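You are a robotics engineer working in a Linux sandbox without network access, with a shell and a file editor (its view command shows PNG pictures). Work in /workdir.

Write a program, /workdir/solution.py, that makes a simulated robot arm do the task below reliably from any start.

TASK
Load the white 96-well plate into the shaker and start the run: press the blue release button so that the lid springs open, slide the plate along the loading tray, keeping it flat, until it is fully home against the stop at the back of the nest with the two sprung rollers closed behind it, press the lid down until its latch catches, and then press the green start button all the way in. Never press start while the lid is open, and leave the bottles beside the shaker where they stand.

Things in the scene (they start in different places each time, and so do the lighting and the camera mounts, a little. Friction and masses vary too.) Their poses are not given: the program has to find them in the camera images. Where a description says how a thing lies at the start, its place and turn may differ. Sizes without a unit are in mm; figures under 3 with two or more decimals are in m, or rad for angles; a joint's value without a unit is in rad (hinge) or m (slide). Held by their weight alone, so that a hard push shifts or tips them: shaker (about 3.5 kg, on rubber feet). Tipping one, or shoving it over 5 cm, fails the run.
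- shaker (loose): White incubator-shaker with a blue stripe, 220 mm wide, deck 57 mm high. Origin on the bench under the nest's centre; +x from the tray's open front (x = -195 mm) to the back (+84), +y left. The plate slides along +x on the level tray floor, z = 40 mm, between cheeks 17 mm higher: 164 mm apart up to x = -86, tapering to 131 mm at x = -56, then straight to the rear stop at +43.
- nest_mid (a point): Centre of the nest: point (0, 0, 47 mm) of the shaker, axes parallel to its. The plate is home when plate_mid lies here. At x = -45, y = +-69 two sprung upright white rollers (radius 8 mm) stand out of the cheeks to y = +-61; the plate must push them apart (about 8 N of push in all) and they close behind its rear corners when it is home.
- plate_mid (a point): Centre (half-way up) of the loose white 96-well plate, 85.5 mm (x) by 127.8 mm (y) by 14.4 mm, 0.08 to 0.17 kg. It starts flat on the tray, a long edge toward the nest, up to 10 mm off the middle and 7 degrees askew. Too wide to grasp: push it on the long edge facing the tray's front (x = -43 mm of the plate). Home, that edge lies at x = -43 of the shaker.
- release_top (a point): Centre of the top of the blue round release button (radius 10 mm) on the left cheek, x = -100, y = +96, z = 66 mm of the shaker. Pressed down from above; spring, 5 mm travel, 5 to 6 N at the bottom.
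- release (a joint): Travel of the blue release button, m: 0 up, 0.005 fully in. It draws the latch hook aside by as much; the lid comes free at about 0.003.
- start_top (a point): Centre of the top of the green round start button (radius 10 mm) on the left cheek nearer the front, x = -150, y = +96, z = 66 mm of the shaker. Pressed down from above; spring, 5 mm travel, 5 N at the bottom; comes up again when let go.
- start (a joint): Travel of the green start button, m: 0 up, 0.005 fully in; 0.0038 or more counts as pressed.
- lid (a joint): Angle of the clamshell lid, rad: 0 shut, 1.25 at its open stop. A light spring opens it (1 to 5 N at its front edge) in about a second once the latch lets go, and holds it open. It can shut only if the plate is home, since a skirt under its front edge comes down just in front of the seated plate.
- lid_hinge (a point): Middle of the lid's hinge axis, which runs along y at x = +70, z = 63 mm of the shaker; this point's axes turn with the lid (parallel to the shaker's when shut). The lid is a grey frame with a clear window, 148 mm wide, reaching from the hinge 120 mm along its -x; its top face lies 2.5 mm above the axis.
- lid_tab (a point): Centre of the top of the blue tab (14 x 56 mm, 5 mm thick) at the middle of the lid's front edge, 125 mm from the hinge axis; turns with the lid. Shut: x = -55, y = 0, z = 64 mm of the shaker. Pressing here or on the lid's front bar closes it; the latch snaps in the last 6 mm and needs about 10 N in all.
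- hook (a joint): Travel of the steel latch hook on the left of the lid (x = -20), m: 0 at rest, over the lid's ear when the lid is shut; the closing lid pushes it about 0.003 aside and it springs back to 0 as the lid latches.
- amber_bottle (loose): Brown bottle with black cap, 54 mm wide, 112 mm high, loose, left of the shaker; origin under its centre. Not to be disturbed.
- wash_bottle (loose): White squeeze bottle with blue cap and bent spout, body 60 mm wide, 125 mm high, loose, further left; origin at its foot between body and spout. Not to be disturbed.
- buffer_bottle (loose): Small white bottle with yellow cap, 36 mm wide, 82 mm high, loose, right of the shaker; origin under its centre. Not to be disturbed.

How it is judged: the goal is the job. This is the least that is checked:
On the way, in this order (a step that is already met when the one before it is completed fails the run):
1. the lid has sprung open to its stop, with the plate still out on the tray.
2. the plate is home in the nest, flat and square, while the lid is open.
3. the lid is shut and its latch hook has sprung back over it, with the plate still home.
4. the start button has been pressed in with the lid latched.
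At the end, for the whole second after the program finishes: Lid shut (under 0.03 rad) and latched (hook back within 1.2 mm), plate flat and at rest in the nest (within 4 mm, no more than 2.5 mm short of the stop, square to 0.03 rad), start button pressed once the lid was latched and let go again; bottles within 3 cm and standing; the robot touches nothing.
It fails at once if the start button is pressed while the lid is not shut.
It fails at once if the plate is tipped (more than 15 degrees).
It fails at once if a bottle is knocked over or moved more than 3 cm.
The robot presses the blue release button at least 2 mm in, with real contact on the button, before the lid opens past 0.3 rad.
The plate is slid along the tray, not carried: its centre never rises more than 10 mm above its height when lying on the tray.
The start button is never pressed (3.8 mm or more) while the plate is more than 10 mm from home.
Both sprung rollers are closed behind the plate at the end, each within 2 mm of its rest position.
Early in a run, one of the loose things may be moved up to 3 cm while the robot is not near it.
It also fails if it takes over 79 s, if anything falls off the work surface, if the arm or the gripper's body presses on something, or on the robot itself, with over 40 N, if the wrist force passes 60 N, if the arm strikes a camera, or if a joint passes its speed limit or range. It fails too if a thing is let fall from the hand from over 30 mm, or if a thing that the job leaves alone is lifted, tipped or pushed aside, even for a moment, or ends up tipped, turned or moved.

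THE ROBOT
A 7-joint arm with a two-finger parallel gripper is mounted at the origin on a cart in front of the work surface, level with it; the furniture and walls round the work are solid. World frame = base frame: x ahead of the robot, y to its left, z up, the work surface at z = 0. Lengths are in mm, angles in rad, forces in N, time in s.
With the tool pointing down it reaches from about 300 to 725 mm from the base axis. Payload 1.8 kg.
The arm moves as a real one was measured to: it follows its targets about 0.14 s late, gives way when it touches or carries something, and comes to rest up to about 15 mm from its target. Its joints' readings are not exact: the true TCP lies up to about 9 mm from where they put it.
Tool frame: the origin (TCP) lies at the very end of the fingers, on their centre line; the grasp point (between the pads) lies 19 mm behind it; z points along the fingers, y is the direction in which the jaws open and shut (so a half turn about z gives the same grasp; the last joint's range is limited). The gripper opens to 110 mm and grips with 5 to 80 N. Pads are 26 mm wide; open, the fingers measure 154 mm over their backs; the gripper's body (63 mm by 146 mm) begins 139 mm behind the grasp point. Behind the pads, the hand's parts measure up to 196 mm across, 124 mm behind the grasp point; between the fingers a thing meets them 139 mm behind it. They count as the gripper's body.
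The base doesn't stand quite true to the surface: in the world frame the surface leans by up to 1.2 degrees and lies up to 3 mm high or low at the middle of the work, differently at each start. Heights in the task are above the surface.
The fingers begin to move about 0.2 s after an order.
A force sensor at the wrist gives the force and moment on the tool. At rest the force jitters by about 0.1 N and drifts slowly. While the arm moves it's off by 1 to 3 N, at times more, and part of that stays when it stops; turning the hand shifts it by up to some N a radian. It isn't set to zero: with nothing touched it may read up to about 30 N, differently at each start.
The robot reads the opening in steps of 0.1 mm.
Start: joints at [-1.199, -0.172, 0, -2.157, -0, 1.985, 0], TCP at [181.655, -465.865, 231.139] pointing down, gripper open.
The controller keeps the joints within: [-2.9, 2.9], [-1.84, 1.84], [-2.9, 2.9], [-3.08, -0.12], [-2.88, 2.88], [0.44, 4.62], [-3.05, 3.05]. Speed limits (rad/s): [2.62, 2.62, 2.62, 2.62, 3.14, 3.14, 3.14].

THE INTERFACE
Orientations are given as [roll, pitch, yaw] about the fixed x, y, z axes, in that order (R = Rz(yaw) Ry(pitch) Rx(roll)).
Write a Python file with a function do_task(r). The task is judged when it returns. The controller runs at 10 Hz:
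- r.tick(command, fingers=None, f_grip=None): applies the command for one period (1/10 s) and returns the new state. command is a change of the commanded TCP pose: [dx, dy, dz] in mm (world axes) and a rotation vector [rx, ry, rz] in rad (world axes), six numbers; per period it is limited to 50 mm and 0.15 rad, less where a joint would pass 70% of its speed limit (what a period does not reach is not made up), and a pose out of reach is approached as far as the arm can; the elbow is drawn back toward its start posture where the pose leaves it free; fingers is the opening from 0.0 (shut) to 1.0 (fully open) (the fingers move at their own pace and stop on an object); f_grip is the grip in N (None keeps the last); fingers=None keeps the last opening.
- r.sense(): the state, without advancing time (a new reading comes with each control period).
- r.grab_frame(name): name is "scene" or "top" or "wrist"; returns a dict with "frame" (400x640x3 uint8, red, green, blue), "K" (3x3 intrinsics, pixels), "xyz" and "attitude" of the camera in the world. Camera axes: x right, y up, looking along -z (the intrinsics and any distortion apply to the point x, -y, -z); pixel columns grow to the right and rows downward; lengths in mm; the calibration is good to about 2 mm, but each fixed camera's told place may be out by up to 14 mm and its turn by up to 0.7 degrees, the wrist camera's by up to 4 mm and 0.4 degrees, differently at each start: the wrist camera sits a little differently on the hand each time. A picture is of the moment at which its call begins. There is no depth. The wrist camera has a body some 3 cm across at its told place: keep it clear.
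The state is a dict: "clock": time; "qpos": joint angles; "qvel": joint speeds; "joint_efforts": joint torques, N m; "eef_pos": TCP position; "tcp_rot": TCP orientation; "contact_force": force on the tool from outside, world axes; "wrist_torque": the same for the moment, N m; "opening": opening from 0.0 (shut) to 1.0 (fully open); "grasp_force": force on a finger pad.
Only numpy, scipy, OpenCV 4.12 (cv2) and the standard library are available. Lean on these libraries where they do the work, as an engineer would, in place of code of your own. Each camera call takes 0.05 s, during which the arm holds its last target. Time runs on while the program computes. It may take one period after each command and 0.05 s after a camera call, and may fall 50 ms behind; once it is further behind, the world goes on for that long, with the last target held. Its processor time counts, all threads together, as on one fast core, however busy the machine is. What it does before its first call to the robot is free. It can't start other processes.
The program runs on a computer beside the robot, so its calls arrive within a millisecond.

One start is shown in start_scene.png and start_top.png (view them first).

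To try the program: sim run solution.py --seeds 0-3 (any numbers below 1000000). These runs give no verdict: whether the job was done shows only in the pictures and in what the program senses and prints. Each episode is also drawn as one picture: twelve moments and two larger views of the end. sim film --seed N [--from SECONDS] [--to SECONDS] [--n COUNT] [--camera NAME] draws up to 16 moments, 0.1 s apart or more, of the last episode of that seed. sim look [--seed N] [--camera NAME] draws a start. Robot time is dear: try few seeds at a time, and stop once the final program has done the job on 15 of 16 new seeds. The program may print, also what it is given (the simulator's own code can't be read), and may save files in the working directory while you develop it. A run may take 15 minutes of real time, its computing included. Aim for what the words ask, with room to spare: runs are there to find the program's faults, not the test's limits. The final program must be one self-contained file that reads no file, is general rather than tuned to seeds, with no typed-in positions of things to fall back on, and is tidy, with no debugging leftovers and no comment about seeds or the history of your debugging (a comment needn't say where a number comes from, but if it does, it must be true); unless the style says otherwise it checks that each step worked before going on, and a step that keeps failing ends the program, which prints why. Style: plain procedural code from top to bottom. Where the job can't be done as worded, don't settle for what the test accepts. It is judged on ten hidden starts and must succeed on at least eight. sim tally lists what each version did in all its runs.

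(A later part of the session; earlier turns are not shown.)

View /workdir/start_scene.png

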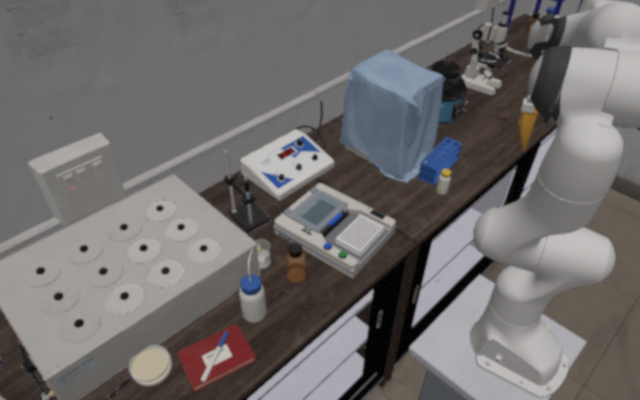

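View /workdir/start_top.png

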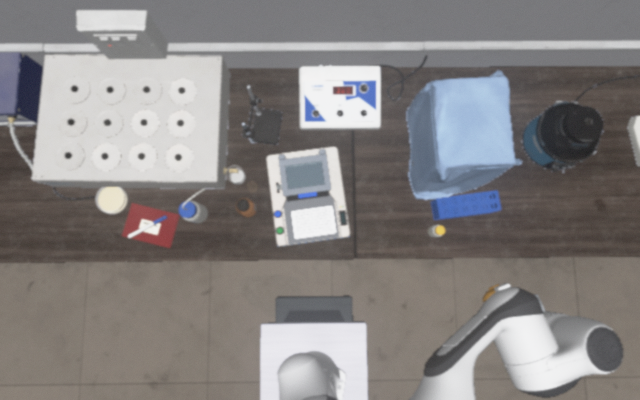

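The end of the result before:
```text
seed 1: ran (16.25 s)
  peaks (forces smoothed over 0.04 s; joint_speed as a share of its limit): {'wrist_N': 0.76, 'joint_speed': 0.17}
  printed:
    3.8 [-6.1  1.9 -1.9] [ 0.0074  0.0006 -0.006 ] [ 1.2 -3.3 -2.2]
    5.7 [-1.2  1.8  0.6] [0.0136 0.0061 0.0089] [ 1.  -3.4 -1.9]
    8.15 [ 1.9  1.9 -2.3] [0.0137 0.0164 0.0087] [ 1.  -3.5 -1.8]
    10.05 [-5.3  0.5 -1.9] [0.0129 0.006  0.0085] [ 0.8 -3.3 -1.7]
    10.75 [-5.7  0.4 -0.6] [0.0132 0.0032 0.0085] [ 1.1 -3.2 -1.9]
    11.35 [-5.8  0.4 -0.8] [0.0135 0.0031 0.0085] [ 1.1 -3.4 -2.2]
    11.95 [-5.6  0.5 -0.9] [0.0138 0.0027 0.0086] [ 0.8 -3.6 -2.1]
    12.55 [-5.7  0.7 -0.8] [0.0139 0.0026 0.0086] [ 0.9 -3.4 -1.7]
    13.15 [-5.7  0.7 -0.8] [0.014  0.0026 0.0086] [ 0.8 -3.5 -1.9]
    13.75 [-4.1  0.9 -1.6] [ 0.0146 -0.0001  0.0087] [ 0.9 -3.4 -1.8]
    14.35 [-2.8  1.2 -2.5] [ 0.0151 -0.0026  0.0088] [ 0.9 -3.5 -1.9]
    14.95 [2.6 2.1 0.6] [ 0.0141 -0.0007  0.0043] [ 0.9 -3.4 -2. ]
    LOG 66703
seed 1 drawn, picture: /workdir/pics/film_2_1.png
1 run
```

```bash
cd /workdir; cat > show.py <<'E'
import sys,pickle,cv2,numpy as np
s0,T,F=pickle.load(open(f'd/log_{sys.argv[1]}.pkl','rb'))
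idx=[int(a) for a in sys.argv[2:]] or range(len(F))
I=[]
for i in idx:
    n,f,s=F[i]; im=f['frame'][:,:,::-1].copy(); cv2.putText(im,f"{i} t={s['clock']:.1f}",(5,20),0,.6,(0,255,255),2); I.append(im)
c=2 if len(I)<=4 else 3
while len(I)%c: I.append(0*I[0])
cv2.imwrite('m.png',np.vstack([np.hstack(I[i:i+c]) for i in range(0,len(I),c)]))
print([(i,n,round(s['clock'],1)) for i,(n,f,s) in enumerate(F)])
E
python3 show.py 66703 0 2 3 5
```

View /workdir/m.png

View /workdir/pics/film_2_1.png

```text
[(0, 'wrist', 3.9), (1, 'top', 3.9), (2, 'wrist', 5.8), (3, 'wrist', 8.2), (4, 'scene', 8.2), (5, 'wrist', 10.1), (6, 'scene', 10.2)]
```

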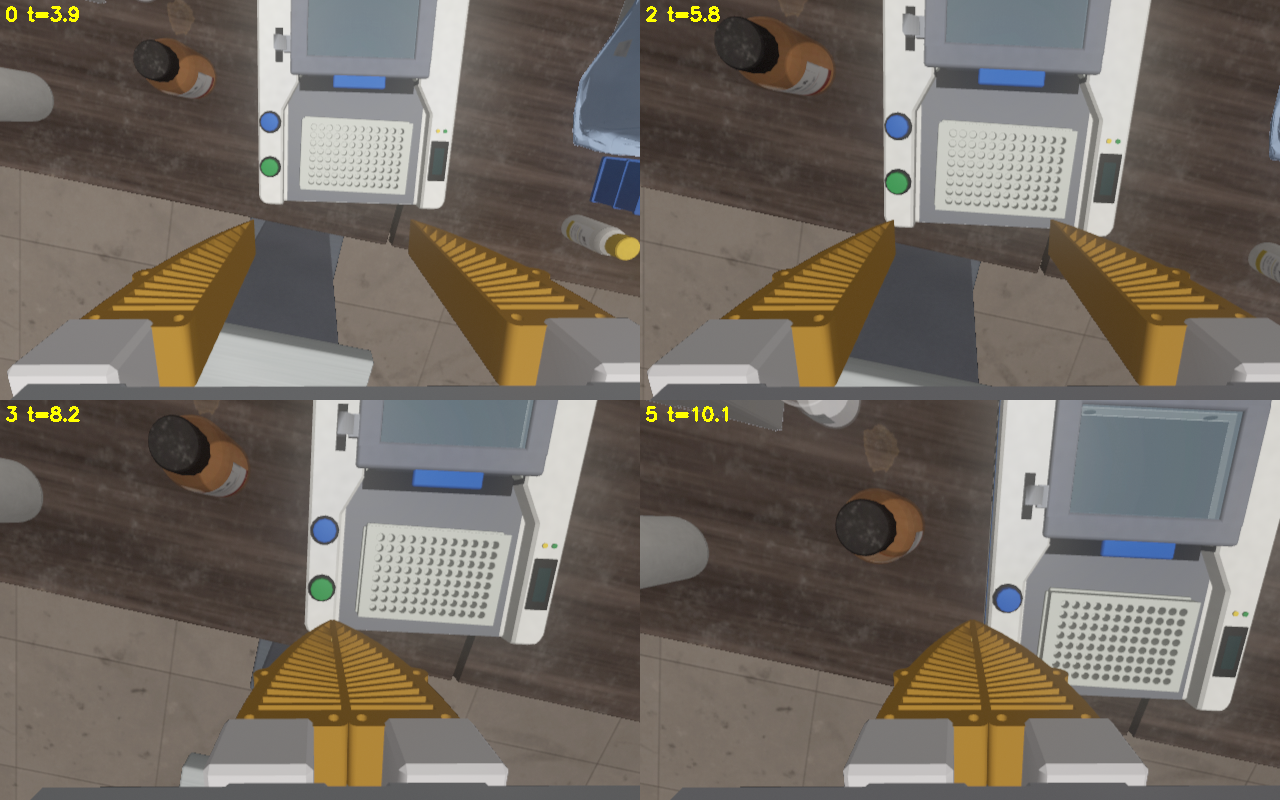

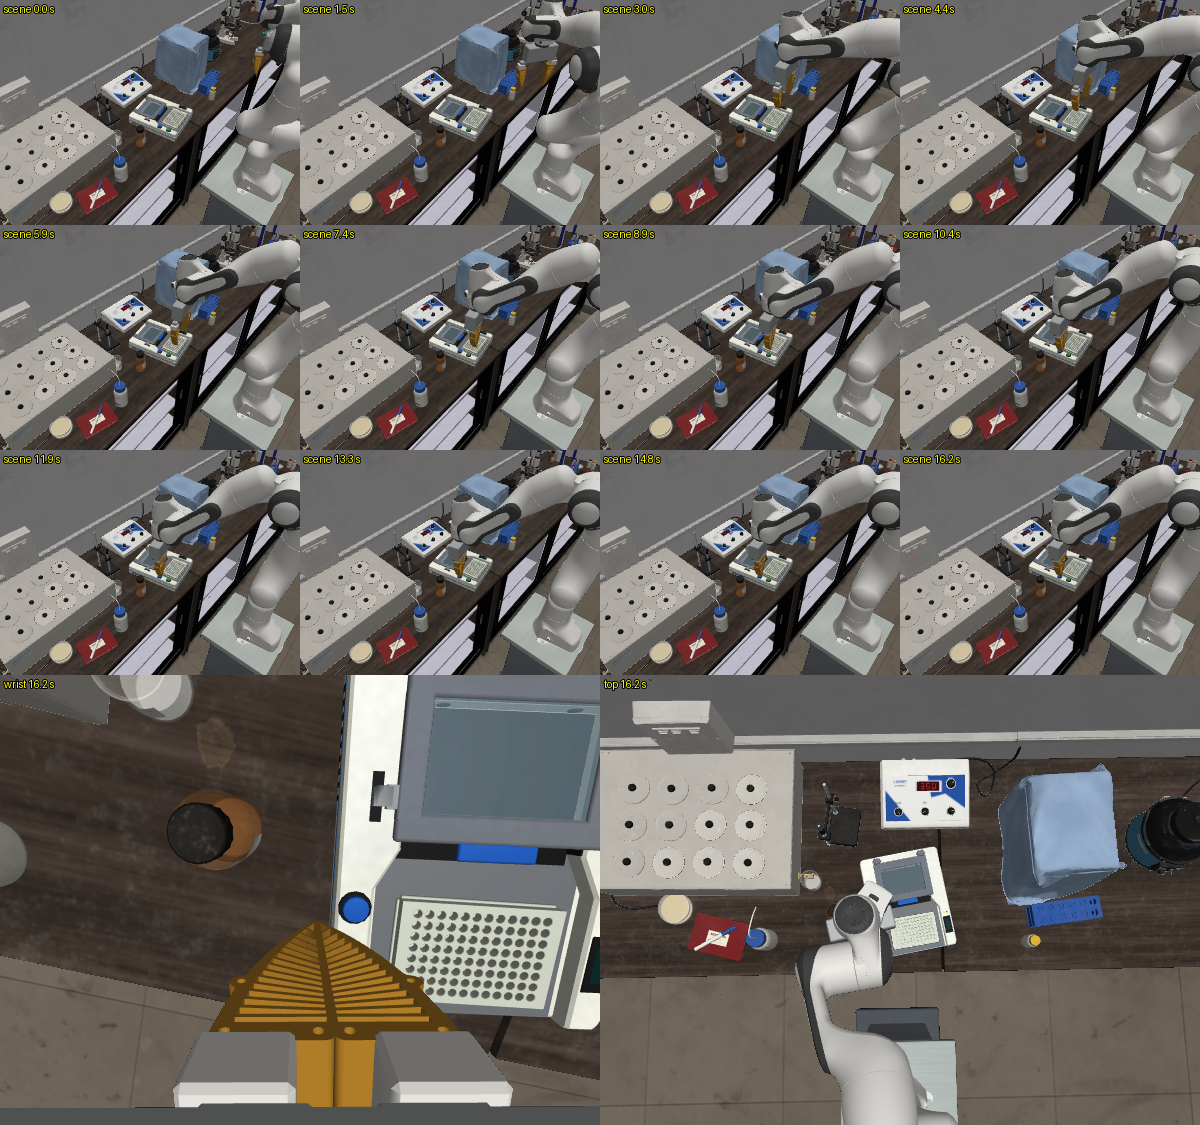

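```bash
cd /workdir; cat > a1.py <<'E'
import numpy as np,pickle,cv2
from scipy.spatial.transform import Rotation as Ro
np.set_printoptions(precision=3,suppress=True,linewidth=150)
s0,T,F=pickle.load(open('d/log_66703.pkl','rb'))
def proj(f,P):
    c=Ro.from_euler('xyz',f['attitude']).inv().apply(P-f['xyz'])*[1,-1,-1];u=c@f['K'].T;return u[...,:2]/u[...,2:]
out=[]
for i,(n,f,s) in enumerate(F):
    if n!='wrist':continue
    Rt=Ro.from_euler('xyz',s['tcp_rot']);Rc=Ro.from_euler('xyz',f['attitude'])
    print(Rt.inv().apply(f['xyz']-s['eef_pos']),(Rt.inv()*Rc).as_rotvec(),s['opening'])
    if i in(2,5):
        k=6;im=cv2.resize(f['frame'][190:270,230:440,::-1],None,fx=k,fy=k,interpolation=cv2.INTER_CUBIC)
        for x in(-13,0,7,13):
          for y in (-1,1):
            u=proj(f,s['eef_pos']+Rt.apply([x,y*55*s['opening'],0]));print(x,y,u);cv2.circle(im,tuple(((u-[230,190]+.5)*k).astype(int)),2,(0,0,255),-1)
        out.append(im)
cv2.imwrite('m.png',np.vstack(out))
f=F[2][1];cv2.imwrite('m2.png',cv2.resize(f['frame'][0:250,220:530,::-1],None,fx=4,fy=4,interpolation=cv2.INTER_CUBIC))
h=cv2.cvtColor(f['frame'],cv2.COLOR_RGB2HSV)
for nm,(u,v) in dict(blue=(257,126),green=(257,182),tab=(370,77),tray=(370,105),plate=(303,160),deck=(260,90),lid=(370,58),fing=(240,235),fing2=(245,250)).items(): print(nm,h[v,u],f['frame'][v,u])
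for c,s in T[:70:2]: print(round(s['clock'],1),c[:3],s['eef_pos'],s['contact_force'])
E
python3 a1.py
```

View /workdir/m.png

View /workdir/m2.png

```text
[  78.869  -14.024 -222.025] [2.093 2.094 0.253] 1.0004343891402716
[  78.852  -14.066 -221.98 ] [2.094 2.092 0.253] 1.0004343891402716
-13 -1 [260.201 249.715]
-13 1 [411.554 249.837]
0 -1 [259.469 232.779]
0 1 [412.826 232.906]
7 -1 [259.067 223.473]
7 1 [413.525 223.602]
13 -1 [258.718 215.39 ]
13 1 [414.132 215.52 ]
[  78.858  -14.073 -222.011] [2.094 2.092 0.253] 0.004199095022624434
[  78.85   -14.077 -222.011] [2.094 2.092 0.253] 0.004199095022624434
-13 -1 [335.57  249.771]
-13 1 [336.205 249.772]
0 -1 [335.836 232.84 ]
0 1 [336.48 232.84]
7 -1 [335.982 223.536]
7 1 [336.631 223.537]
13 -1 [336.109 215.454]
13 1 [336.762 215.455]
blue [109 151 189] [ 77 117 189]
green [ 67 137 156] [ 72 156  91]
tab [109 155 192] [ 75 119 192]
tray [115  11 145] [139 140 145]
plate [ 34  10 205] [204 205 197]
deck [ 24   6 216] [216 215 211]
lid [113  22 142] [130 133 142]
fing [ 19 178 109] [109  80  33]
fing2 [ 18 175  99] [99 72 31]
0.1 [ 0.783  1.43  -0.037] [ 181.626 -465.773  231.268] [ 0.856 -4.457 -1.972]
0.3 [ 3.666  6.697 -0.172] [ 183.495 -464.236  230.437] [ 0.066 -4.588 -1.527]
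0.5 [ 6.121 11.183 -0.287] [ 192.442 -454.725  226.544] [ 0.351 -3.93  -1.369]
0.7 [ 8.15  14.889 -0.382] [ 206.238 -434.08   224.798] [ 1.058 -4.881 -3.455]
0.9 [ 9.751 17.814 -0.457] [ 223.204 -404.707  225.396] [ 0.509 -4.256 -2.098]
1.1 [10.926 19.96  -0.512] [ 244.265 -368.439  225.358] [-1.034 -4.395 -2.101]
1.3 [11.673 21.325 -0.547] [ 267.195 -327.279  224.482] [ 0.118 -4.378 -0.016]
1.5 [11.994 21.91  -0.562] [ 291.128 -283.352  223.526] [ 0.731 -4.337 -2.372]
1.7 [11.887 21.715 -0.557] [ 315.259 -238.539  222.554] [-0.43  -4.822 -2.693]
1.9 [11.353 20.74  -0.532] [ 338.677 -194.428  221.479] [ 1.359 -2.959 -0.344]
2.1 [10.392 18.985 -0.487] [ 359.247 -152.001  220.239] [ 1.236 -3.324 -2.329]
2.3 [ 9.004 16.449 -0.422] [ 373.959 -113.247  219.101] [ 2.713 -2.851 -1.859]
2.5 [ 7.189 13.133 -0.337] [386.492 -81.59  219.32 ] [ 1.764 -2.454 -1.869]
2.7 [ 4.947  9.037 -0.232] [398.903 -56.112 219.785] [ 1.057 -4.246 -0.981]
2.9 [ 2.278  4.161 -0.107] [409.326 -37.527 218.76 ] [ 0.557 -2.843 -1.927]
3.1 [0. 0. 0.] [414.885 -27.231 217.386] [ 0.952 -3.125 -2.202]
3.3 [0. 0. 0.] [415.941 -24.866 217.256] [ 0.744 -3.629 -2.088]
3.5 [0. 0. 0.] [415.92  -25.178 217.846] [ 0.816 -3.291 -2.135]
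3.7 [0. 0. 0.] [415.816 -25.089 218.113] [ 0.919 -3.537 -2.27 ]
4.0 [ 0.    0.   -2.24] [415.923 -24.917 217.946] [ 0.734 -3.173 -2.117]
4.2 [ 0.    0.   -8.96] [418.385 -25.073 215.406] [ 0.69  -3.721 -1.247]
4.4 [  0.     0.   -11.84] [421.755 -25.404 200.411] [ 0.75  -3.009 -0.048]
4.6 [  0.     0.   -10.88] [421.854 -25.624 175.277] [ 2.021 -3.902 -1.195]
4.8 [ 0.    0.   -6.08] [421.004 -25.446 152.816] [ 0.93  -3.419 -1.816]
5.0 [0. 0. 0.] [420.245 -25.195 141.036] [ 0.534 -3.879 -2.13 ]
5.2 [0. 0. 0.] [420.464 -25.136 140.132] [ 0.941 -3.262 -1.759]
5.4 [0. 0. 0.] [420.587 -25.112 140.348] [ 0.898 -3.479 -1.85 ]
5.6 [0. 0. 0.] [420.625 -25.12  140.519] [ 0.833 -3.235 -1.824]
5.8 [-0.367  1.64  -0.28 ] [420.665 -24.966 140.679] [ 0.859 -3.421 -1.839]
6.0 [-1.467  6.558 -1.12 ] [420.549 -21.018 140.393] [ 1.347 -4.318 -1.335]
6.2 [-1.938  8.666 -1.48 ] [418.782  -9.246 137.518] [ 1.039 -2.952 -1.127]
6.5 [-1.781  7.963 -1.36 ] [415.722   6.939 133.048] [ 1.53  -3.62  -2.646]
6.7 [-0.995  4.45  -0.76 ] [412.713  21.928 129.307] [ 0.856 -3.739 -2.054]
6.8 [0. 0. 0.] [410.971  29.94  127.45 ] [ 0.884 -2.802 -2.48 ]
7.0 [0. 0. 0.] [410.832  31.199 127.266] [ 1.263 -3.555 -2.206]
```

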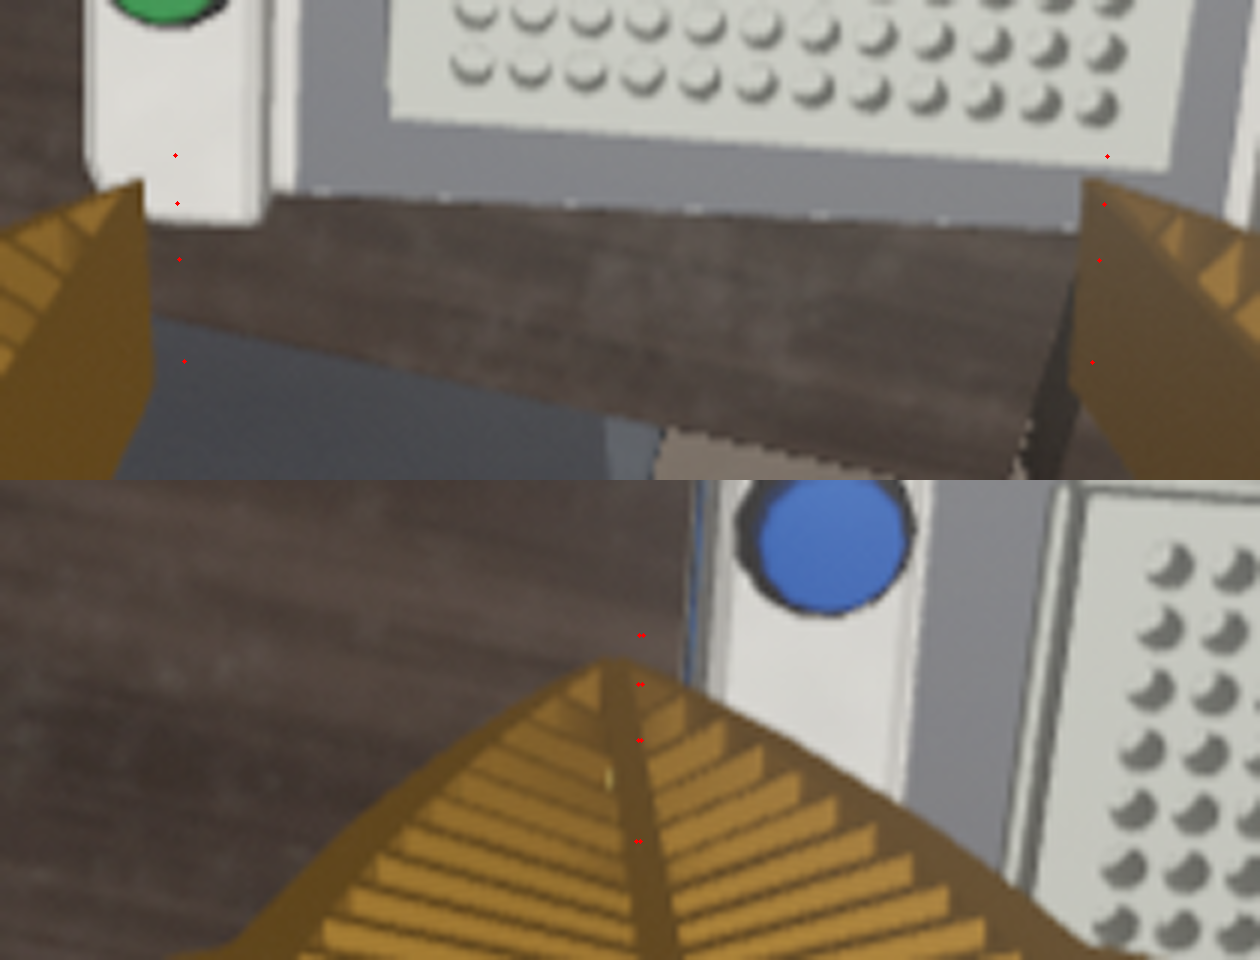

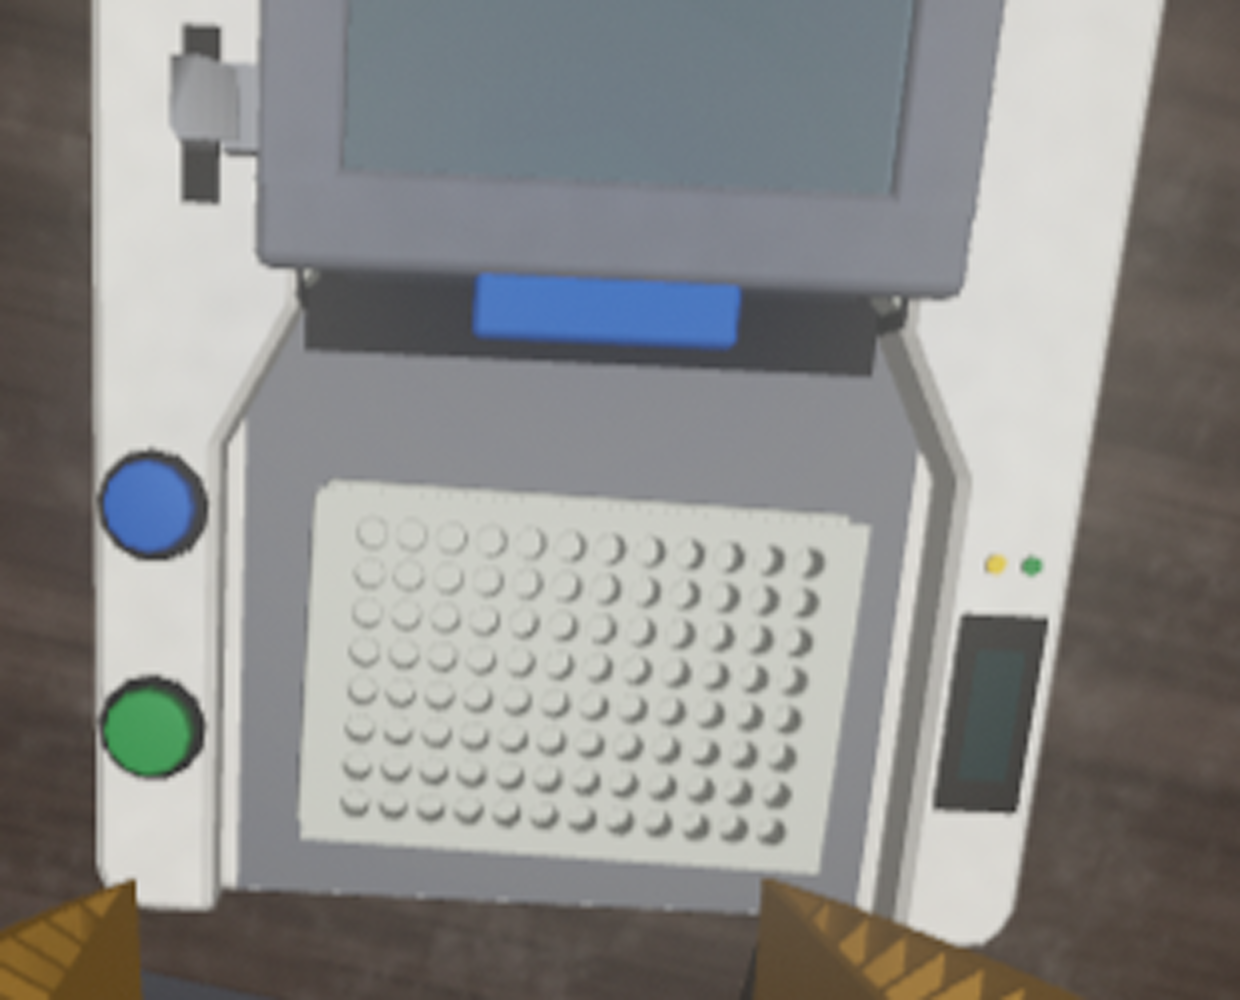

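```bash
cd /workdir; cat > solution.py <<'E'
"""Load a 96-well plate into the shaker, latch the lid and press start.

Units are mm, rad, N and s. A pose is a pair (position, Rotation). The tool
points down throughout, with its x axis and the wrist camera toward the back of
the shaker.
"""
import cv2
import numpy as np
from scipy.optimize import least_squares
from scipy.spatial.transform import Rotation

# The shaker, in its own frame.
RELEASE_TOP = np.array([-100.0, 96.0, 66.0])
START_TOP = np.array([-150.0, 96.0, 66.0])
BUTTON_TRAVEL = 5.0
HINGE = np.array([70.0, 0.0, 63.0])
LID_OPEN = 1.25
LID_FACE = 2.5                  # top face above the hinge axis
PLATE_HALF = np.array([42.75, 63.9])
PLATE_TOP_Z = 54.4
PLATE_ALIGNED_X = -104.0        # plate centre just before it enters the narrow part

# The hand.
FULL_OPENING = 110.0
PAD_HALF = 13.0                 # half the width of a fingertip, along tool x
PUSH_OPENING = 70.0
PUSH_Z = 45.5                   # fingertips above the tray floor, below the plate's top
GRIP = 20.0

# Forces at which a press or a push ends.
BUTTON_FORCE = 10.0
PLATE_FORCE = 14.0
LID_FORCE = 17.0
BUMP_FORCE = 12.0

# TCP places, in the shaker's frame, from which the wrist camera looks.
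TRAY_VIEW = (-195.0, 0.0, 150.0)
NEST_VIEW = (-105.0, 0.0, 190.0)

# HSV ranges.
BLUE = ((100, 105, 70), (120, 255, 255))
GREEN = ((52, 80, 55), (82, 255, 255))
ORANGE = ((12, 135, 40), (27, 255, 255))

PERIOD = 0.1
SERVO_GAIN = 0.25
TRIES = 3


# ---------------------------------------------------------------- geometry

def to_world(pose, points):
    return pose[0] + pose[1].apply(points)


def to_local(pose, points):
    return pose[1].inv().apply(np.asarray(points) - pose[0])


def tcp_pose(state):
    return np.array(state["eef_pos"]), Rotation.from_euler("xyz", state["tcp_rot"])


def tool_at(shaker, point, turn=0.0):
    """Tool pose pointing down at a point of the shaker's frame."""
    return to_world(shaker, point), shaker[1] * Rotation.from_euler("xyz", [np.pi, 0, turn])


def lid_point(angle, radius, height):
    """Point on the lid's middle line, in the shaker's frame."""
    return HINGE + Rotation.from_euler("y", angle).apply([-radius, 0.0, height])


def tab_centre(angle):
    """Centre of the part of the tab that stands out of the lid."""
    return lid_point(angle, 126.0, -1.0)


def landmarks():
    """Centres of the visible parts of the two buttons and of the shut lid's tab."""
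    return np.array([RELEASE_TOP - [0, 0, 1], START_TOP - [0, 0, 1], tab_centre(0.0)])


# ------------------------------------------------------------------ vision

def grab(r, name, shift=(0.0, 0.0, 0.0)):
    """Take a picture; shift corrects the camera's told place, in camera axes."""
    shot = r.grab_frame(name)
    rot = Rotation.from_euler("xyz", shot["attitude"])
    return {"rgb": shot["frame"], "hsv": cv2.cvtColor(shot["frame"], cv2.COLOR_RGB2HSV),
            "K": np.array(shot["K"]), "pose": (shot["xyz"] + rot.apply(shift), rot)}


def project(view, points):
    pixels = (to_local(view["pose"], points) * [1, -1, -1]) @ view["K"].T
    return pixels[..., :2] / pixels[..., 2:]


def back_project(view, pixel, z):
    origin, rot = view["pose"]
    ray = rot.apply(np.linalg.solve(view["K"], [*pixel, 1.0]) * [1, -1, -1])
    return origin + ray * (z - origin[2]) / ray[2]


def blobs(view, colour, min_area):
    """Centroids of the patches of one colour."""
    _, _, stats, centres = cv2.connectedComponentsWithStats(cv2.inRange(view["hsv"], *colour))
    return centres[1:][stats[1:, cv2.CC_STAT_AREA] >= min_area]


def nearest(pixels, expected, limit):
    """The pixel nearest to the expected one, or None if none is within the limit."""
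    distances = np.linalg.norm(pixels - expected, axis=1)
    return pixels[distances.argmin()] if np.any(distances < limit) else None


def calibrate_wrist_camera(r):
    """Shift of the wrist camera that puts the open fingertips where it sees them."""
    view, state = grab(r, "wrist"), r.sense()
    half = state["opening"] * FULL_OPENING / 2
    corners = to_world(tcp_pose(state), [[PAD_HALF, -half, 0], [PAD_HALF, half, 0]])
    _, labels, stats, _ = cv2.connectedComponentsWithStats(cv2.inRange(view["hsv"], *ORANGE))
    fingers = np.argwhere((labels > 0) & (stats[labels, cv2.CC_STAT_AREA] > 2000))[:, ::-1]
    seen = []
    for expected, inward in zip(project(view, corners), (1, -1)):
        near = fingers[np.linalg.norm(fingers - expected, axis=1) < 20]
        if len(near) == 0:
            raise RuntimeError("the wrist camera does not show the fingertips")
        outward = np.array([inward, -1])
        seen.append(near[(near @ outward).argmax()] + 0.5 * outward)

    def residuals(shift):
        misfit = project(view, corners - view["pose"][1].apply(shift)) - seen
        return np.r_[misfit.ravel() / 0.7, shift / 2.5]

    return least_squares(residuals, np.zeros(3)).x


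def spot_shaker(view):
    """Rough shaker pose from the top camera's picture, or None."""
    marks = landmarks()
    blues, greens = ([back_project(view, pixel, marks[0, 2]) for pixel in blobs(view, colour, 8)]
                     for colour in (BLUE, GREEN))
    best, best_misfit = None, 12.0
    for start in greens:
        close = [blue for blue in blues if np.linalg.norm(blue - start) < 170]
        for release in close:
            for tab in close:
                seen = np.array([release, start, tab])
                a, b = ((p - p.mean(axis=0))[:, :2] @ [1, 1j] for p in (marks, seen))
                yaw = np.angle(np.vdot(a, b))
                misfit = np.linalg.norm(a * np.exp(1j * yaw) - b)
                if misfit < best_misfit:
                    rot = Rotation.from_euler("z", yaw)
                    best = seen.mean(axis=0) - rot.apply(marks.mean(axis=0)), rot
                    best_misfit = misfit
    return best


def fit_shaker(views, guess, count, leeway):
    """Refine a shaker pose on its first `count` landmarks; None if they do not fit.

    leeway is the likely error of the guess: three shifts and three turns.
    """
    marks = landmarks()[:count]
    seen = [nearest(blobs(view, colour, 100), expected, 50)
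            for view in views
            for expected, colour in zip(project(view, to_world(guess, marks)), (BLUE, GREEN, BLUE))]
    if any(pixel is None for pixel in seen):
        return None

    def corrected(x):
        change = x * leeway
        pivot = marks.mean(axis=0)
        rot = guess[1] * Rotation.from_rotvec(change[3:])
        return to_world(guess, pivot + change[:3]) - rot.apply(pivot), rot

    def misfit(x):
        points = to_world(corrected(x), marks)
        return (np.vstack([project(view, points) for view in views]) - seen).ravel()

    x = least_squares(lambda x: np.r_[misfit(x) / 0.5, x], np.zeros(6)).x
    print("DBG fit", (x * leeway).round(3), misfit(x).round(1))
    return corrected(x) if np.abs(misfit(x)).max() < 3.0 else None


def lid_angle(view, shaker):
    """Lid angle from the place of the blue tab on its arc; NaN if it is not seen."""
    angles = np.arange(-0.1, LID_OPEN + 0.2, 0.005)
    arc = project(view, to_world(shaker, tab_centre(angles)))
    distances = np.linalg.norm(arc[:, None] - blobs(view, BLUE, 150)[None], axis=2)
    if not np.any(distances < 15):
        return np.nan
    print("DBG lid", angles[distances.min(axis=1).argmin()].round(3), distances.min().round(1))
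    return angles[distances.min(axis=1).argmin()]


def find_plate(view, shaker):
    """The plate's (x, y, turn) in the shaker's frame, from its bright outline."""
    half = np.round(PLATE_HALF).astype(int) - 1
    band = 3
    template = np.full(2 * (half + band), -1.0, np.float32)
    template[band:-band, band:-band] = 1.0
    template[2 * band:-2 * band, 2 * band:-2 * band] = 0.0
    template[template > 0] /= np.sum(template > 0)
    template[template < 0] /= np.sum(template < 0)

    brightness = np.log(cv2.cvtColor(view["rgb"], cv2.COLOR_RGB2GRAY).astype(np.float32) + 10)
    xs, ys = np.meshgrid(np.arange(-235.0, 60.0), np.arange(-125.0, 126.0), indexing="ij")
    corners = np.float32([[0, 0], [250, 0], [250, 294], [0, 294]])
    grid = np.c_[corners[:, 1] + xs[0, 0], corners[:, 0] + ys[0, 0], np.full(4, PLATE_TOP_Z)]
    best, best_score = None, 0.08
    for turn in np.arange(-0.21, 0.211, 0.01):
        rot = Rotation.from_euler("z", turn)
        pixels = np.float32(project(view, to_world(shaker, rot.apply(grid))))
        plan = cv2.warpPerspective(brightness, cv2.getPerspectiveTransform(pixels, corners),
                                   xs.shape[::-1], borderMode=cv2.BORDER_REPLICATE)
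        _, score, _, (col, row) = cv2.minMaxLoc(cv2.matchTemplate(plan, template, cv2.TM_CCORR))
        if score > best_score:
            centre = np.array([xs[row, col], ys[row, col]]) + half + band - 0.5
            best, best_score = np.r_[rot.apply([*centre, 0.0])[:2], turn], score
    print("DBG plate", best, best_score)
    if best is None:
        raise RuntimeError("the plate is not to be seen in the shaker")
    return best


# ------------------------------------------------------------------ motion

def servo(r, trail, pose, free_axis=None):
    """Command the next pose of a path and return the new state.

    trail lists the path's earlier poses. The arm runs about one and a half
    periods behind them; any further error is fed back, except along free_axis.
    """
    pos, rot = tcp_pose(r.sense())
    error = (trail[-2][0] + trail[-3][0]) / 2 - pos
    twist = np.mean([(past[1] * rot.inv()).as_rotvec() for past in trail[-3:-1]], axis=0)
    if free_axis is not None:
        error -= free_axis * (error @ free_axis)
    advance = np.r_[pose[0] - trail[-1][0], (pose[1] * trail[-1][1].inv()).as_rotvec()]
    trail.append(pose)
    return r.tick(advance + SERVO_GAIN * np.r_[error, twist])


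def pause(r, periods, opening=None):
    """Hold still, perhaps ordering a finger opening; returns the last force read."""
    for _ in range(periods):
        state = r.tick(np.zeros(6), None if opening is None else opening / FULL_OPENING, GRIP)
    return np.array(state["contact_force"])


def move(r, goal, speed=150.0, tolerance=6.0):
    """Move in a straight line through free space and settle at the goal."""
    pos, rot = tcp_pose(r.sense())
    trail = [(pos, rot)] * 3
    shift, turn = goal[0] - pos, (goal[1] * rot.inv()).as_rotvec()
    duration = 0.3 + max(np.linalg.norm(shift) / speed, np.linalg.norm(turn) / 0.6)
    for u in np.linspace(0, 1, int(duration / PERIOD) + 2)[1:]:
        share = u * u * (3 - 2 * u)
        servo(r, trail, (pos + share * shift, Rotation.from_rotvec(share * turn) * rot))
    for _ in range(15):
        miss = np.linalg.norm(servo(r, trail, goal)["eef_pos"] - goal[0])
        if miss < tolerance:
            break
    if miss > tolerance + 5.0:
        raise RuntimeError(f"the arm stays {miss:.0f} mm from its target")


def push(r, path, axis, limit):
    """Follow a path of poses until the force against `axis` reaches the limit.

    Returns the TCP position at which it did, or None if the path ran out first.
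    The load is then taken off by going back along the axis.
    """
    rest = pause(r, 2)
    trail = [path[0]] * 3
    stop = None
    for pose in path:
        state = servo(r, trail, pose, axis)
        if (rest - state["contact_force"]) @ axis > limit:
            pause(r, 3)
            stop = np.array(r.sense()["eef_pos"])
            break
    print("DBG push", r.sense()["clock"], (r.sense()["contact_force"] - rest).round(1))
    for _ in range(20):
        state = servo(r, trail, (trail[-1][0] - 3.0 * axis, trail[-1][1]), axis)
        if (rest - state["contact_force"]) @ axis < 3.0:
            break
    return stop


def press_down(r, shaker, point, clearance, limit):
    """Press on a point from above; returns the height, in the shaker's frame, of the stop."""
    move(r, tool_at(shaker, point + [0, 0, clearance]), 80.0, 2.0)
    heights = np.arange(clearance, -45.0, -12.0 * PERIOD)
    path = [tool_at(shaker, point + [0, 0, height]) for height in heights]
    stop = push(r, path, shaker[1].apply([0, 0, -1.0]), limit)
    print("DBG press", None if stop is None else to_local(shaker, stop).round(1))
    return np.nan if stop is None else to_local(shaker, stop)[2]


# ------------------------------------------------------------------- steps

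def look(r, shaker, point, camera_shift):
    """Go to a point of the shaker's frame and take a wrist picture at rest."""
    move(r, tool_at(shaker, point))
    pause(r, 3)
    return grab(r, "wrist", camera_shift)


def follow_shaker(view, shaker):
    """Allow for any slide of the shaker over the bench, going by its two buttons."""
    shaker = fit_shaker([view], shaker, 2, np.array([5, 5, 0, 0, 0, 0.005]))
    if shaker is None:
        raise RuntimeError("the shaker's buttons are not where they were")
    return shaker


def locate_shaker(r, camera_shift):
    """Find the shaker from above, then measure its pose from two wrist pictures."""
    aside = tcp_pose(r.sense())
    for _ in range(TRIES):
        rough = spot_shaker(grab(r, "top"))
        if rough is not None:
            leeway = np.array([30, 30, 8, 0.015, 0.015, 0.2])
            first = look(r, rough, (-170, 0, 200), camera_shift)
            shaker = fit_shaker([first], rough, 3, leeway)
            if shaker is not None:
                second = look(r, shaker, (-155, 96, 120), camera_shift)
                shaker = fit_shaker([first, second], shaker, 3, leeway)
            if shaker is not None:
                return shaker
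            move(r, tool_at(rough, (-200, 0, 230)))
        move(r, aside)
    raise RuntimeError("the shaker, with its lid shut, was not found")


def press_button(r, shaker, top):
    """Press a button with the shut fingers; True if they stopped at its full depth."""
    pause(r, 1, 0.0)
    move(r, tool_at(shaker, top + [0, 0, 30]))
    for _ in range(20):
        if r.sense()["opening"] > 0.02:
            pause(r, 1)
    height = press_down(r, shaker, top, 8.0, BUTTON_FORCE)
    move(r, tool_at(shaker, top + [0, 0, 45]))
    return abs(height - (top[2] - BUTTON_TRAVEL)) < 4.0


def open_lid(r, shaker, camera_shift):
    for _ in range(TRIES):
        press_button(r, shaker, RELEASE_TOP)
        pause(r, 1, FULL_OPENING)
        view = look(r, shaker, NEST_VIEW, camera_shift)
        if abs(lid_angle(view, shaker) - LID_OPEN) < 0.1:
            return
    raise RuntimeError("the lid does not spring open")


def behind_plate(shaker, plate, gap=0.0, z=PUSH_Z):
    """Tool pose with both fingertips `gap` from the near edge of a plate at (x, y, turn)."""
    x, y, turn = plate
    reach = PLATE_HALF[0] + PAD_HALF + gap
    return tool_at(shaker, (x - reach * np.cos(turn), y - reach * np.sin(turn), z), turn)


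def load_plate(r, shaker, camera_shift):
    """Push the plate home with two fingertips, steering it straight on the way."""
    gap = 9.0
    for _ in range(TRIES):
        view = look(r, shaker, TRAY_VIEW, camera_shift)
        shaker = follow_shaker(view, shaker)
        plate = find_plate(view, shaker)
        pause(r, 1, PUSH_OPENING)
        xs = np.arange(plate[0] - gap, 45.0, 20.0 * PERIOD)
        shares = np.interp(xs, [plate[0], max(PLATE_ALIGNED_X, plate[0] + 15)], [1, 0])
        path = [behind_plate(shaker, (x, *(share * plate[1:]))) for x, share in zip(xs, shares)]
        move(r, behind_plate(shaker, plate, gap, PLATE_TOP_Z + 15), tolerance=3.0)
        move(r, path[0], 50.0, 2.0)
        stop = push(r, path, shaker[1].apply([1.0, 0, 0]), PLATE_FORCE)
        print("DBG stop", None if stop is None else to_local(shaker, stop).round(1))
        here = to_local(shaker, r.sense()["eef_pos"])
        move(r, tool_at(shaker, here + [-15, 0, 2]))
        pause(r, 1)
        move(r, tool_at(shaker, here + [-20, 0, 40]))
        pause(r, 1, FULL_OPENING)
        plate = find_plate(look(r, shaker, NEST_VIEW, camera_shift), shaker)
        if stop is not None and abs(plate[0]) < 4 and abs(plate[2]) < 0.03:
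            return shaker
        break
    raise RuntimeError("the plate does not go home")


def close_lid(r, shaker, camera_shift):
    """Reach over the lid, draw it down along its arc and press it until it latches."""
    def fingertip(angle):
        radius = np.interp(angle, [0.0, LID_OPEN], [116.0, 110.0])
        return lid_point(angle, radius, LID_FACE) + [PAD_HALF, 0, 0]

    for _ in range(TRIES):
        behind = fingertip(LID_OPEN + 0.15)
        pause(r, 1, 0.0)
        move(r, tool_at(shaker, (-60, 0, 225)), tolerance=10.0)
        move(r, tool_at(shaker, (behind[0], 0, 225)))
        move(r, tool_at(shaker, behind))
        trail = [tool_at(shaker, behind)] * 3
        for angle in np.arange(LID_OPEN + 0.15, 0.13, -0.035):
            servo(r, trail, tool_at(shaker, fingertip(angle)))
        press_down(r, shaker, fingertip(0.0), 14.0, LID_FORCE)
        move(r, tool_at(shaker, fingertip(0.0) + [0, 0, 25]))
        pause(r, 1, FULL_OPENING)
        view = look(r, shaker, (-170, 40, 130), camera_shift)
        shaker = follow_shaker(view, shaker)
        if abs(lid_angle(view, shaker)) < 0.1:
            return shaker
        break
    raise RuntimeError("the lid does not latch")


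def press_start(r, shaker):
    for _ in range(TRIES):
        if press_button(r, shaker, START_TOP):
            return
    raise RuntimeError("the start button does not go all the way in")


def do_task(r):
    try:
        camera_shift = calibrate_wrist_camera(r)
        print("DBG shift", camera_shift)
        shaker = locate_shaker(r, camera_shift)
        print("DBG shaker", *shaker[0], *shaker[1].as_rotvec())
        open_lid(r, shaker, camera_shift)
        shaker = load_plate(r, shaker, camera_shift)
        shaker = close_lid(r, shaker, camera_shift)
        press_start(r, shaker)
        print("Done: plate loaded, lid latched, start pressed.")
    except RuntimeError as reason:
        print(f"Stopped: {reason}.")
E
cat > a2.py <<'E'
import pickle,time
from solution import *
np.set_printoptions(precision=3,suppress=True,linewidth=150)
class R:
    def __init__(s,f,st): s.f=f;s.s=st
    def grab_frame(s,n): return s.f
    def sense(s): return s.s
if __name__=='__main__':
  s,F0=pickle.load(open('d/p0.pkl','rb'));s0,T,F=pickle.load(open('d/log_66703.pkl','rb'))
  sh=calibrate_wrist_camera(R(F0['wrist'],s));print(sh,[calibrate_wrist_camera(R(*F[i][1:])) for i in (0,2)])
  g=spot_shaker(grab(R(F0['top'],s),'top'));print(g[0],g[1].as_rotvec())
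  V=[grab(R(*F[i][1:]),'w',sh) for i in (0,2,3)]
  L=np.array([30, 30, 8, 0.015, 0.015, 0.2])
  for vs in ([0],[1],[2],[0,2],[0,1,2]):
    p=fit_shaker([V[i] for i in vs],g,3,L);print(p and (p[0],p[1].as_rotvec()))
  for v in V:
    t=time.process_time();find_plate(v,p);print(time.process_time()-t);lid_angle(v,p)
E
python3 a2.py
```

```text
Traceback (most recent call last):
  File "/workdir/a2.py", line 10, in <module>
    sh=calibrate_wrist_camera(R(F0['wrist'],s));print(sh,[calibrate_wrist_camera(R(*F[i][1:])) for i in (0,2)])
                                                          ~~~~~~~~~~~~~~~~~~~~~~^^^^^^^^^^^^^^
  File "/workdir/solution.py", line 128, in calibrate_wrist_camera
    raise RuntimeError("the wrist camera does not show the fingertips")
RuntimeError: the wrist camera does not show the fingertips
```

```bash
cd /workdir; cat > a3.py <<'E'
from a2 import *
s,F0=pickle.load(open('d/p0.pkl','rb'));s0,T,F=pickle.load(open('d/log_66703.pkl','rb'))
o=[]
for f,st in [(F0['wrist'],s),F[0][1:],F[2][1:]]:
    v=grab(R(f,st),'w');m=cv2.inRange(v['hsv'],*ORANGE);o.append(np.hstack([v['rgb'][:,:,::-1],cv2.cvtColor(m,cv2.COLOR_GRAY2BGR)]))
    print(project(v,to_world(tcp_pose(st),[[13,-55,0],[13,55,0]])),st['opening']);print(v['hsv'][218:228,252].T)
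cv2.imwrite('m.png',np.vstack(o))
E
python3 a3.py
```

View /workdir/m.png

```text
[[258.763 215.387]
 [414.083 215.516]] 1.0004343891402716
[[ 14  15  18  18  18  18  18  18  17  18]
 [ 37  61 161 159 163 157 154 157 155 158]
 [152 129 119 128 119 109 104 101 102 102]]
[[258.723 215.479]
 [414.038 215.402]] 1.0004343891402716
[[111  14  18  18  18  18  18  18  18  18]
 [ 18  38 141 166 166 164 168 166 168 170]
 [102 101 105 106 106 106 106 106 105 105]]
[[258.752 215.39 ]
 [414.099 215.52 ]] 1.0004343891402716
[[ 21  19  18  18  18  18  18  18  18  18]
 [  8  22 102 161 162 164 162 165 165 164]
 [216 187 122  98  99  98  99  99  99  98]]
```

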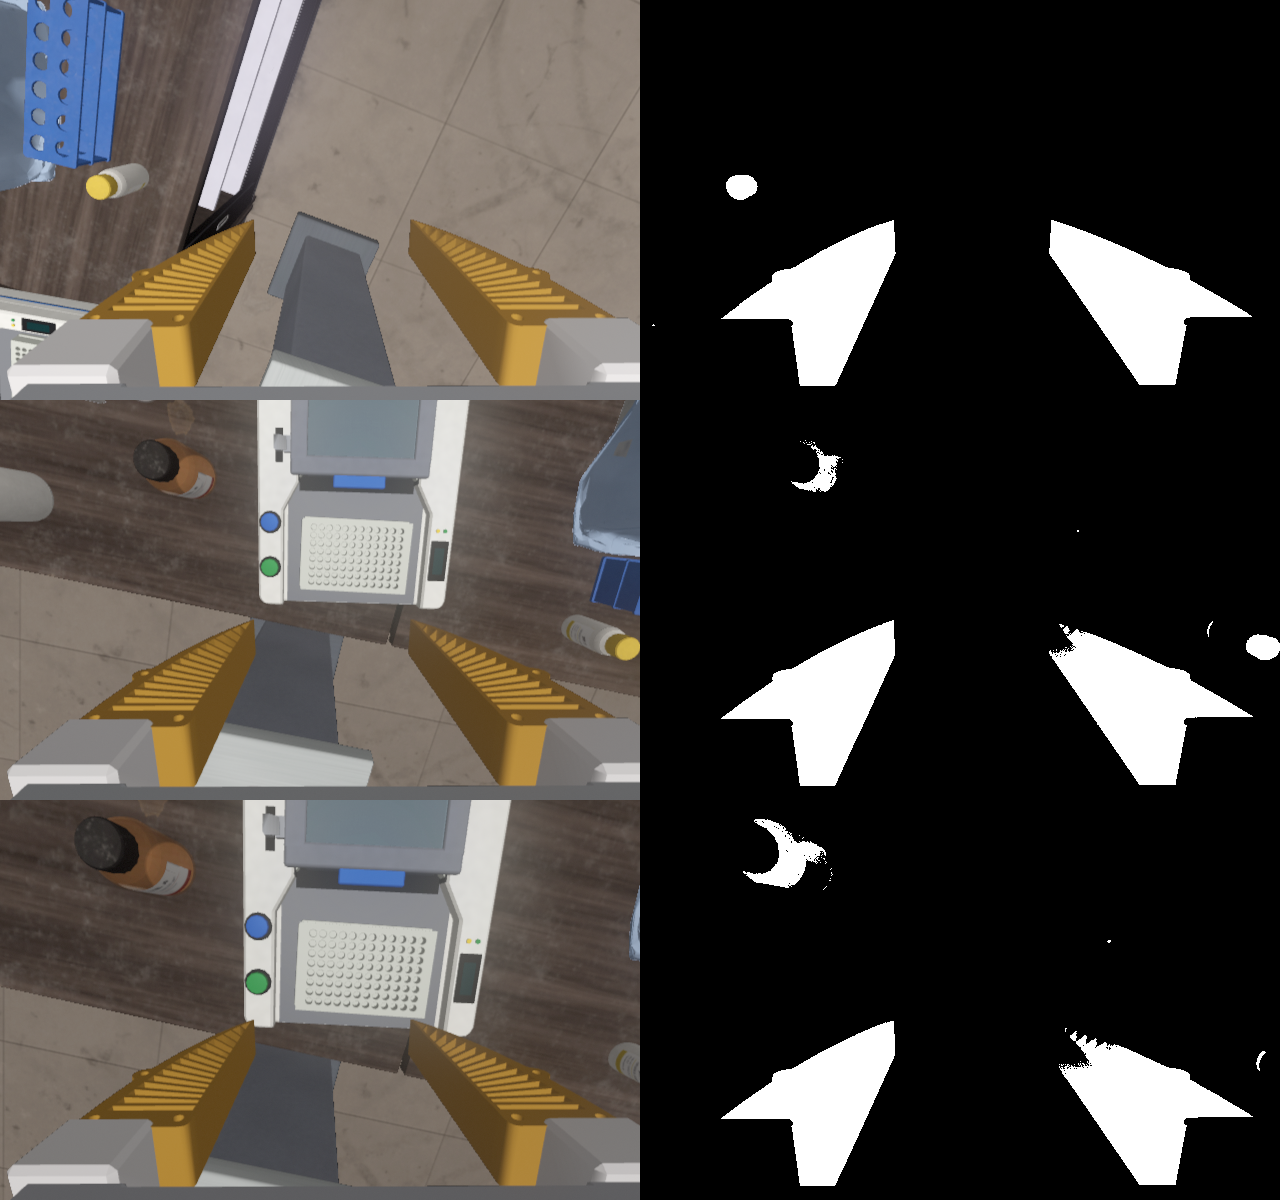

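```bash
cd /workdir; sed -i 's/^ORANGE = .*/ORANGE = ((14, 90, 40), (27, 255, 255))/; s/^BLUE = .*/BLUE = ((100, 90, 70), (120, 255, 255))/; s/^GREEN = .*/GREEN = ((52, 70, 55), (82, 255, 255))/; s/return least_squares(residuals, np.zeros(3)).x/return least_squares(residuals, np.zeros(3), loss="soft_l1").x/' solution.py; python3 a2.py
```

```text
[ 3.178  2.72  -1.859] [array([ 3.148,  2.727, -1.866]), array([ 3.177,  2.719, -1.826])]
[579.293  -6.481   1.   ] [0.    0.    0.178]
DBG fit [ 13.046 -18.349   4.136  -0.001  -0.      0.009] [-0.  -0.1  0.1  0.  -0.1  0.1]
(array([595.834, -21.24 ,   5.231]), array([-0.001, -0.   ,  0.188]))
DBG fit [ 13.017 -18.507   4.127  -0.001  -0.001   0.008] [-0.1 -0.2  0.1  0.1 -0.1  0.1]
(array([595.818, -21.585,   5.322]), array([-0.001, -0.001,  0.186]))
DBG fit [ 13.135 -17.46    5.043  -0.003  -0.003   0.006] [ 0.1 -0.1  0.   0.1 -0.1  0. ]
(array([595.786, -20.787,   6.482]), array([-0.003, -0.003,  0.185]))
DBG fit [ 13.029 -17.824   3.857  -0.008  -0.005   0.008] [-0.4 -0.2 -0.3 -0.1 -0.4  0.1  0.5  0.   0.5 -0.1 -0.   0.1]
(array([596.02 , -21.312,   5.885]), array([-0.008, -0.006,  0.186]))
DBG fit [ 12.977 -18.027   3.506  -0.011  -0.005   0.008] [-0.2 -0.1 -0.1 -0.1 -0.3  0.2 -0.4 -0.2 -0.2 -0.1 -0.6  0.1  0.7  0.1  0.7 -0.1  0.1  0.2]
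(array([596.06 , -21.684,   5.749]), array([-0.011, -0.006,  0.186]))
DBG plate [-136.604   -1.403   -0.03 ] 0.2655205726623535
0.10569094899999998
DBG lid 0.015 0.1
DBG plate [-136.604   -1.403   -0.03 ] 0.28530970215797424
0.09075448799999997
DBG lid 0.015 0.3
DBG plate [-107.05   -45.573    0.01 ] 0.2692585587501526
0.0900150019999999
DBG lid 0.0 0.3
```

```bash
cd /workdir; python3 - <<'E'
s=open('solution.py').read()
a=s.index("    xs, ys = np.meshgrid");b=s.index('    print("DBG plate"')
s=s[:a]+'''    origin, size = np.array([-235.0, -125.0]), (250, 295)
    corners = np.float32([[0, 0], [1, 0], [1, 1], [0, 1]]) * np.float32(size)
    outline = np.c_[corners[:, ::-1] + origin, np.full(4, PLATE_TOP_Z)]
    best, best_score = None, 0.08
    for turn in np.arange(-0.21, 0.211, 0.01):
        pixels = project(view, to_world(shaker, Rotation.from_euler("z", turn).apply(outline)))
        plan = cv2.warpPerspective(brightness, cv2.getPerspectiveTransform(np.float32(pixels), corners),
                                   size, borderMode=cv2.BORDER_REPLICATE)
        scores = cv2.matchTemplate(plan, template, cv2.TM_CCORR)
        cells = np.moveaxis(np.indices(scores.shape), 0, -1)
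        centres = (cells + origin + half + band - 0.5) @ [1, 1j] * np.exp(1j * turn)
        scores[np.abs(centres.imag) > 19] = 0
        if scores.max() > best_score:
            centre = centres.flat[scores.argmax()]
            best, best_score = np.array([centre.real, centre.imag, turn]), scores.max()
'''+s[b:]
open('solution.py','w').write(s)
E
python3 a2.py | grep plate; cat solution.py wrap.py > t.py; sim run t.py --seeds 1
```

```text
DBG plate [-136.604   -1.403   -0.03 ] 0.2655207
DBG plate [-136.604   -1.403   -0.03 ] 0.28530967
DBG plate [-135.544    0.566   -0.03 ] 0.25733566
seed 1: ran (34.73 s, 0.18 s of it while the program computed)
  peaks (forces smoothed over 0.04 s; joint_speed as a share of its limit): {'wrist_N': 15.45, 'joint_speed': 0.21}
  printed:
    DBG shift [ 3.47882399  2.78873566 -0.68259417]
    DBG fit [ 1.3418e+01 -1.8985e+01  5.7990e+00 -1.0000e-03 -1.0000e-03  9.0000e-03] [-0.  -0.2  0.1  0.1 -0.1  0.1]
    DBG fit [-0.017  0.825 -1.723 -0.009 -0.004 -0.   ] [-0.5 -0.2 -0.3 -0.2 -1.   0.2  0.6 -0.1  0.7 -0.2  0.1  0.3]
    DBG shaker 596.5321917190334 -21.56075232166141 6.254086616237267 -0.009787188810796656 -0.006014023989257846 0.18737857479320372
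    DBG push 10.6 [-4.1 -0.5 10.9]
    DBG press [-100.7   95.9   60.9]
    DBG lid 1.255 4.3
    DBG fit [-0.255 -0.356  0.     0.     0.    -0.001] [-0.1  0.1  0.1 -0.1]
    DBG plate [-1.36562695e+02 -1.76928203e+00 -2.00000000e-02] 0.2698787
    DBG push 28.575 [-13.   -2.1   6.5]
    DBG stop None
    DBG plate [-5.00000000e-01 -5.00000000e-01  1.94289029e-16] 0.26675287
    Stopped: the plate does not go home.
    LOG 66703
seed 1 drawn, picture: /workdir/pics/film_3_1.png
1 run
```

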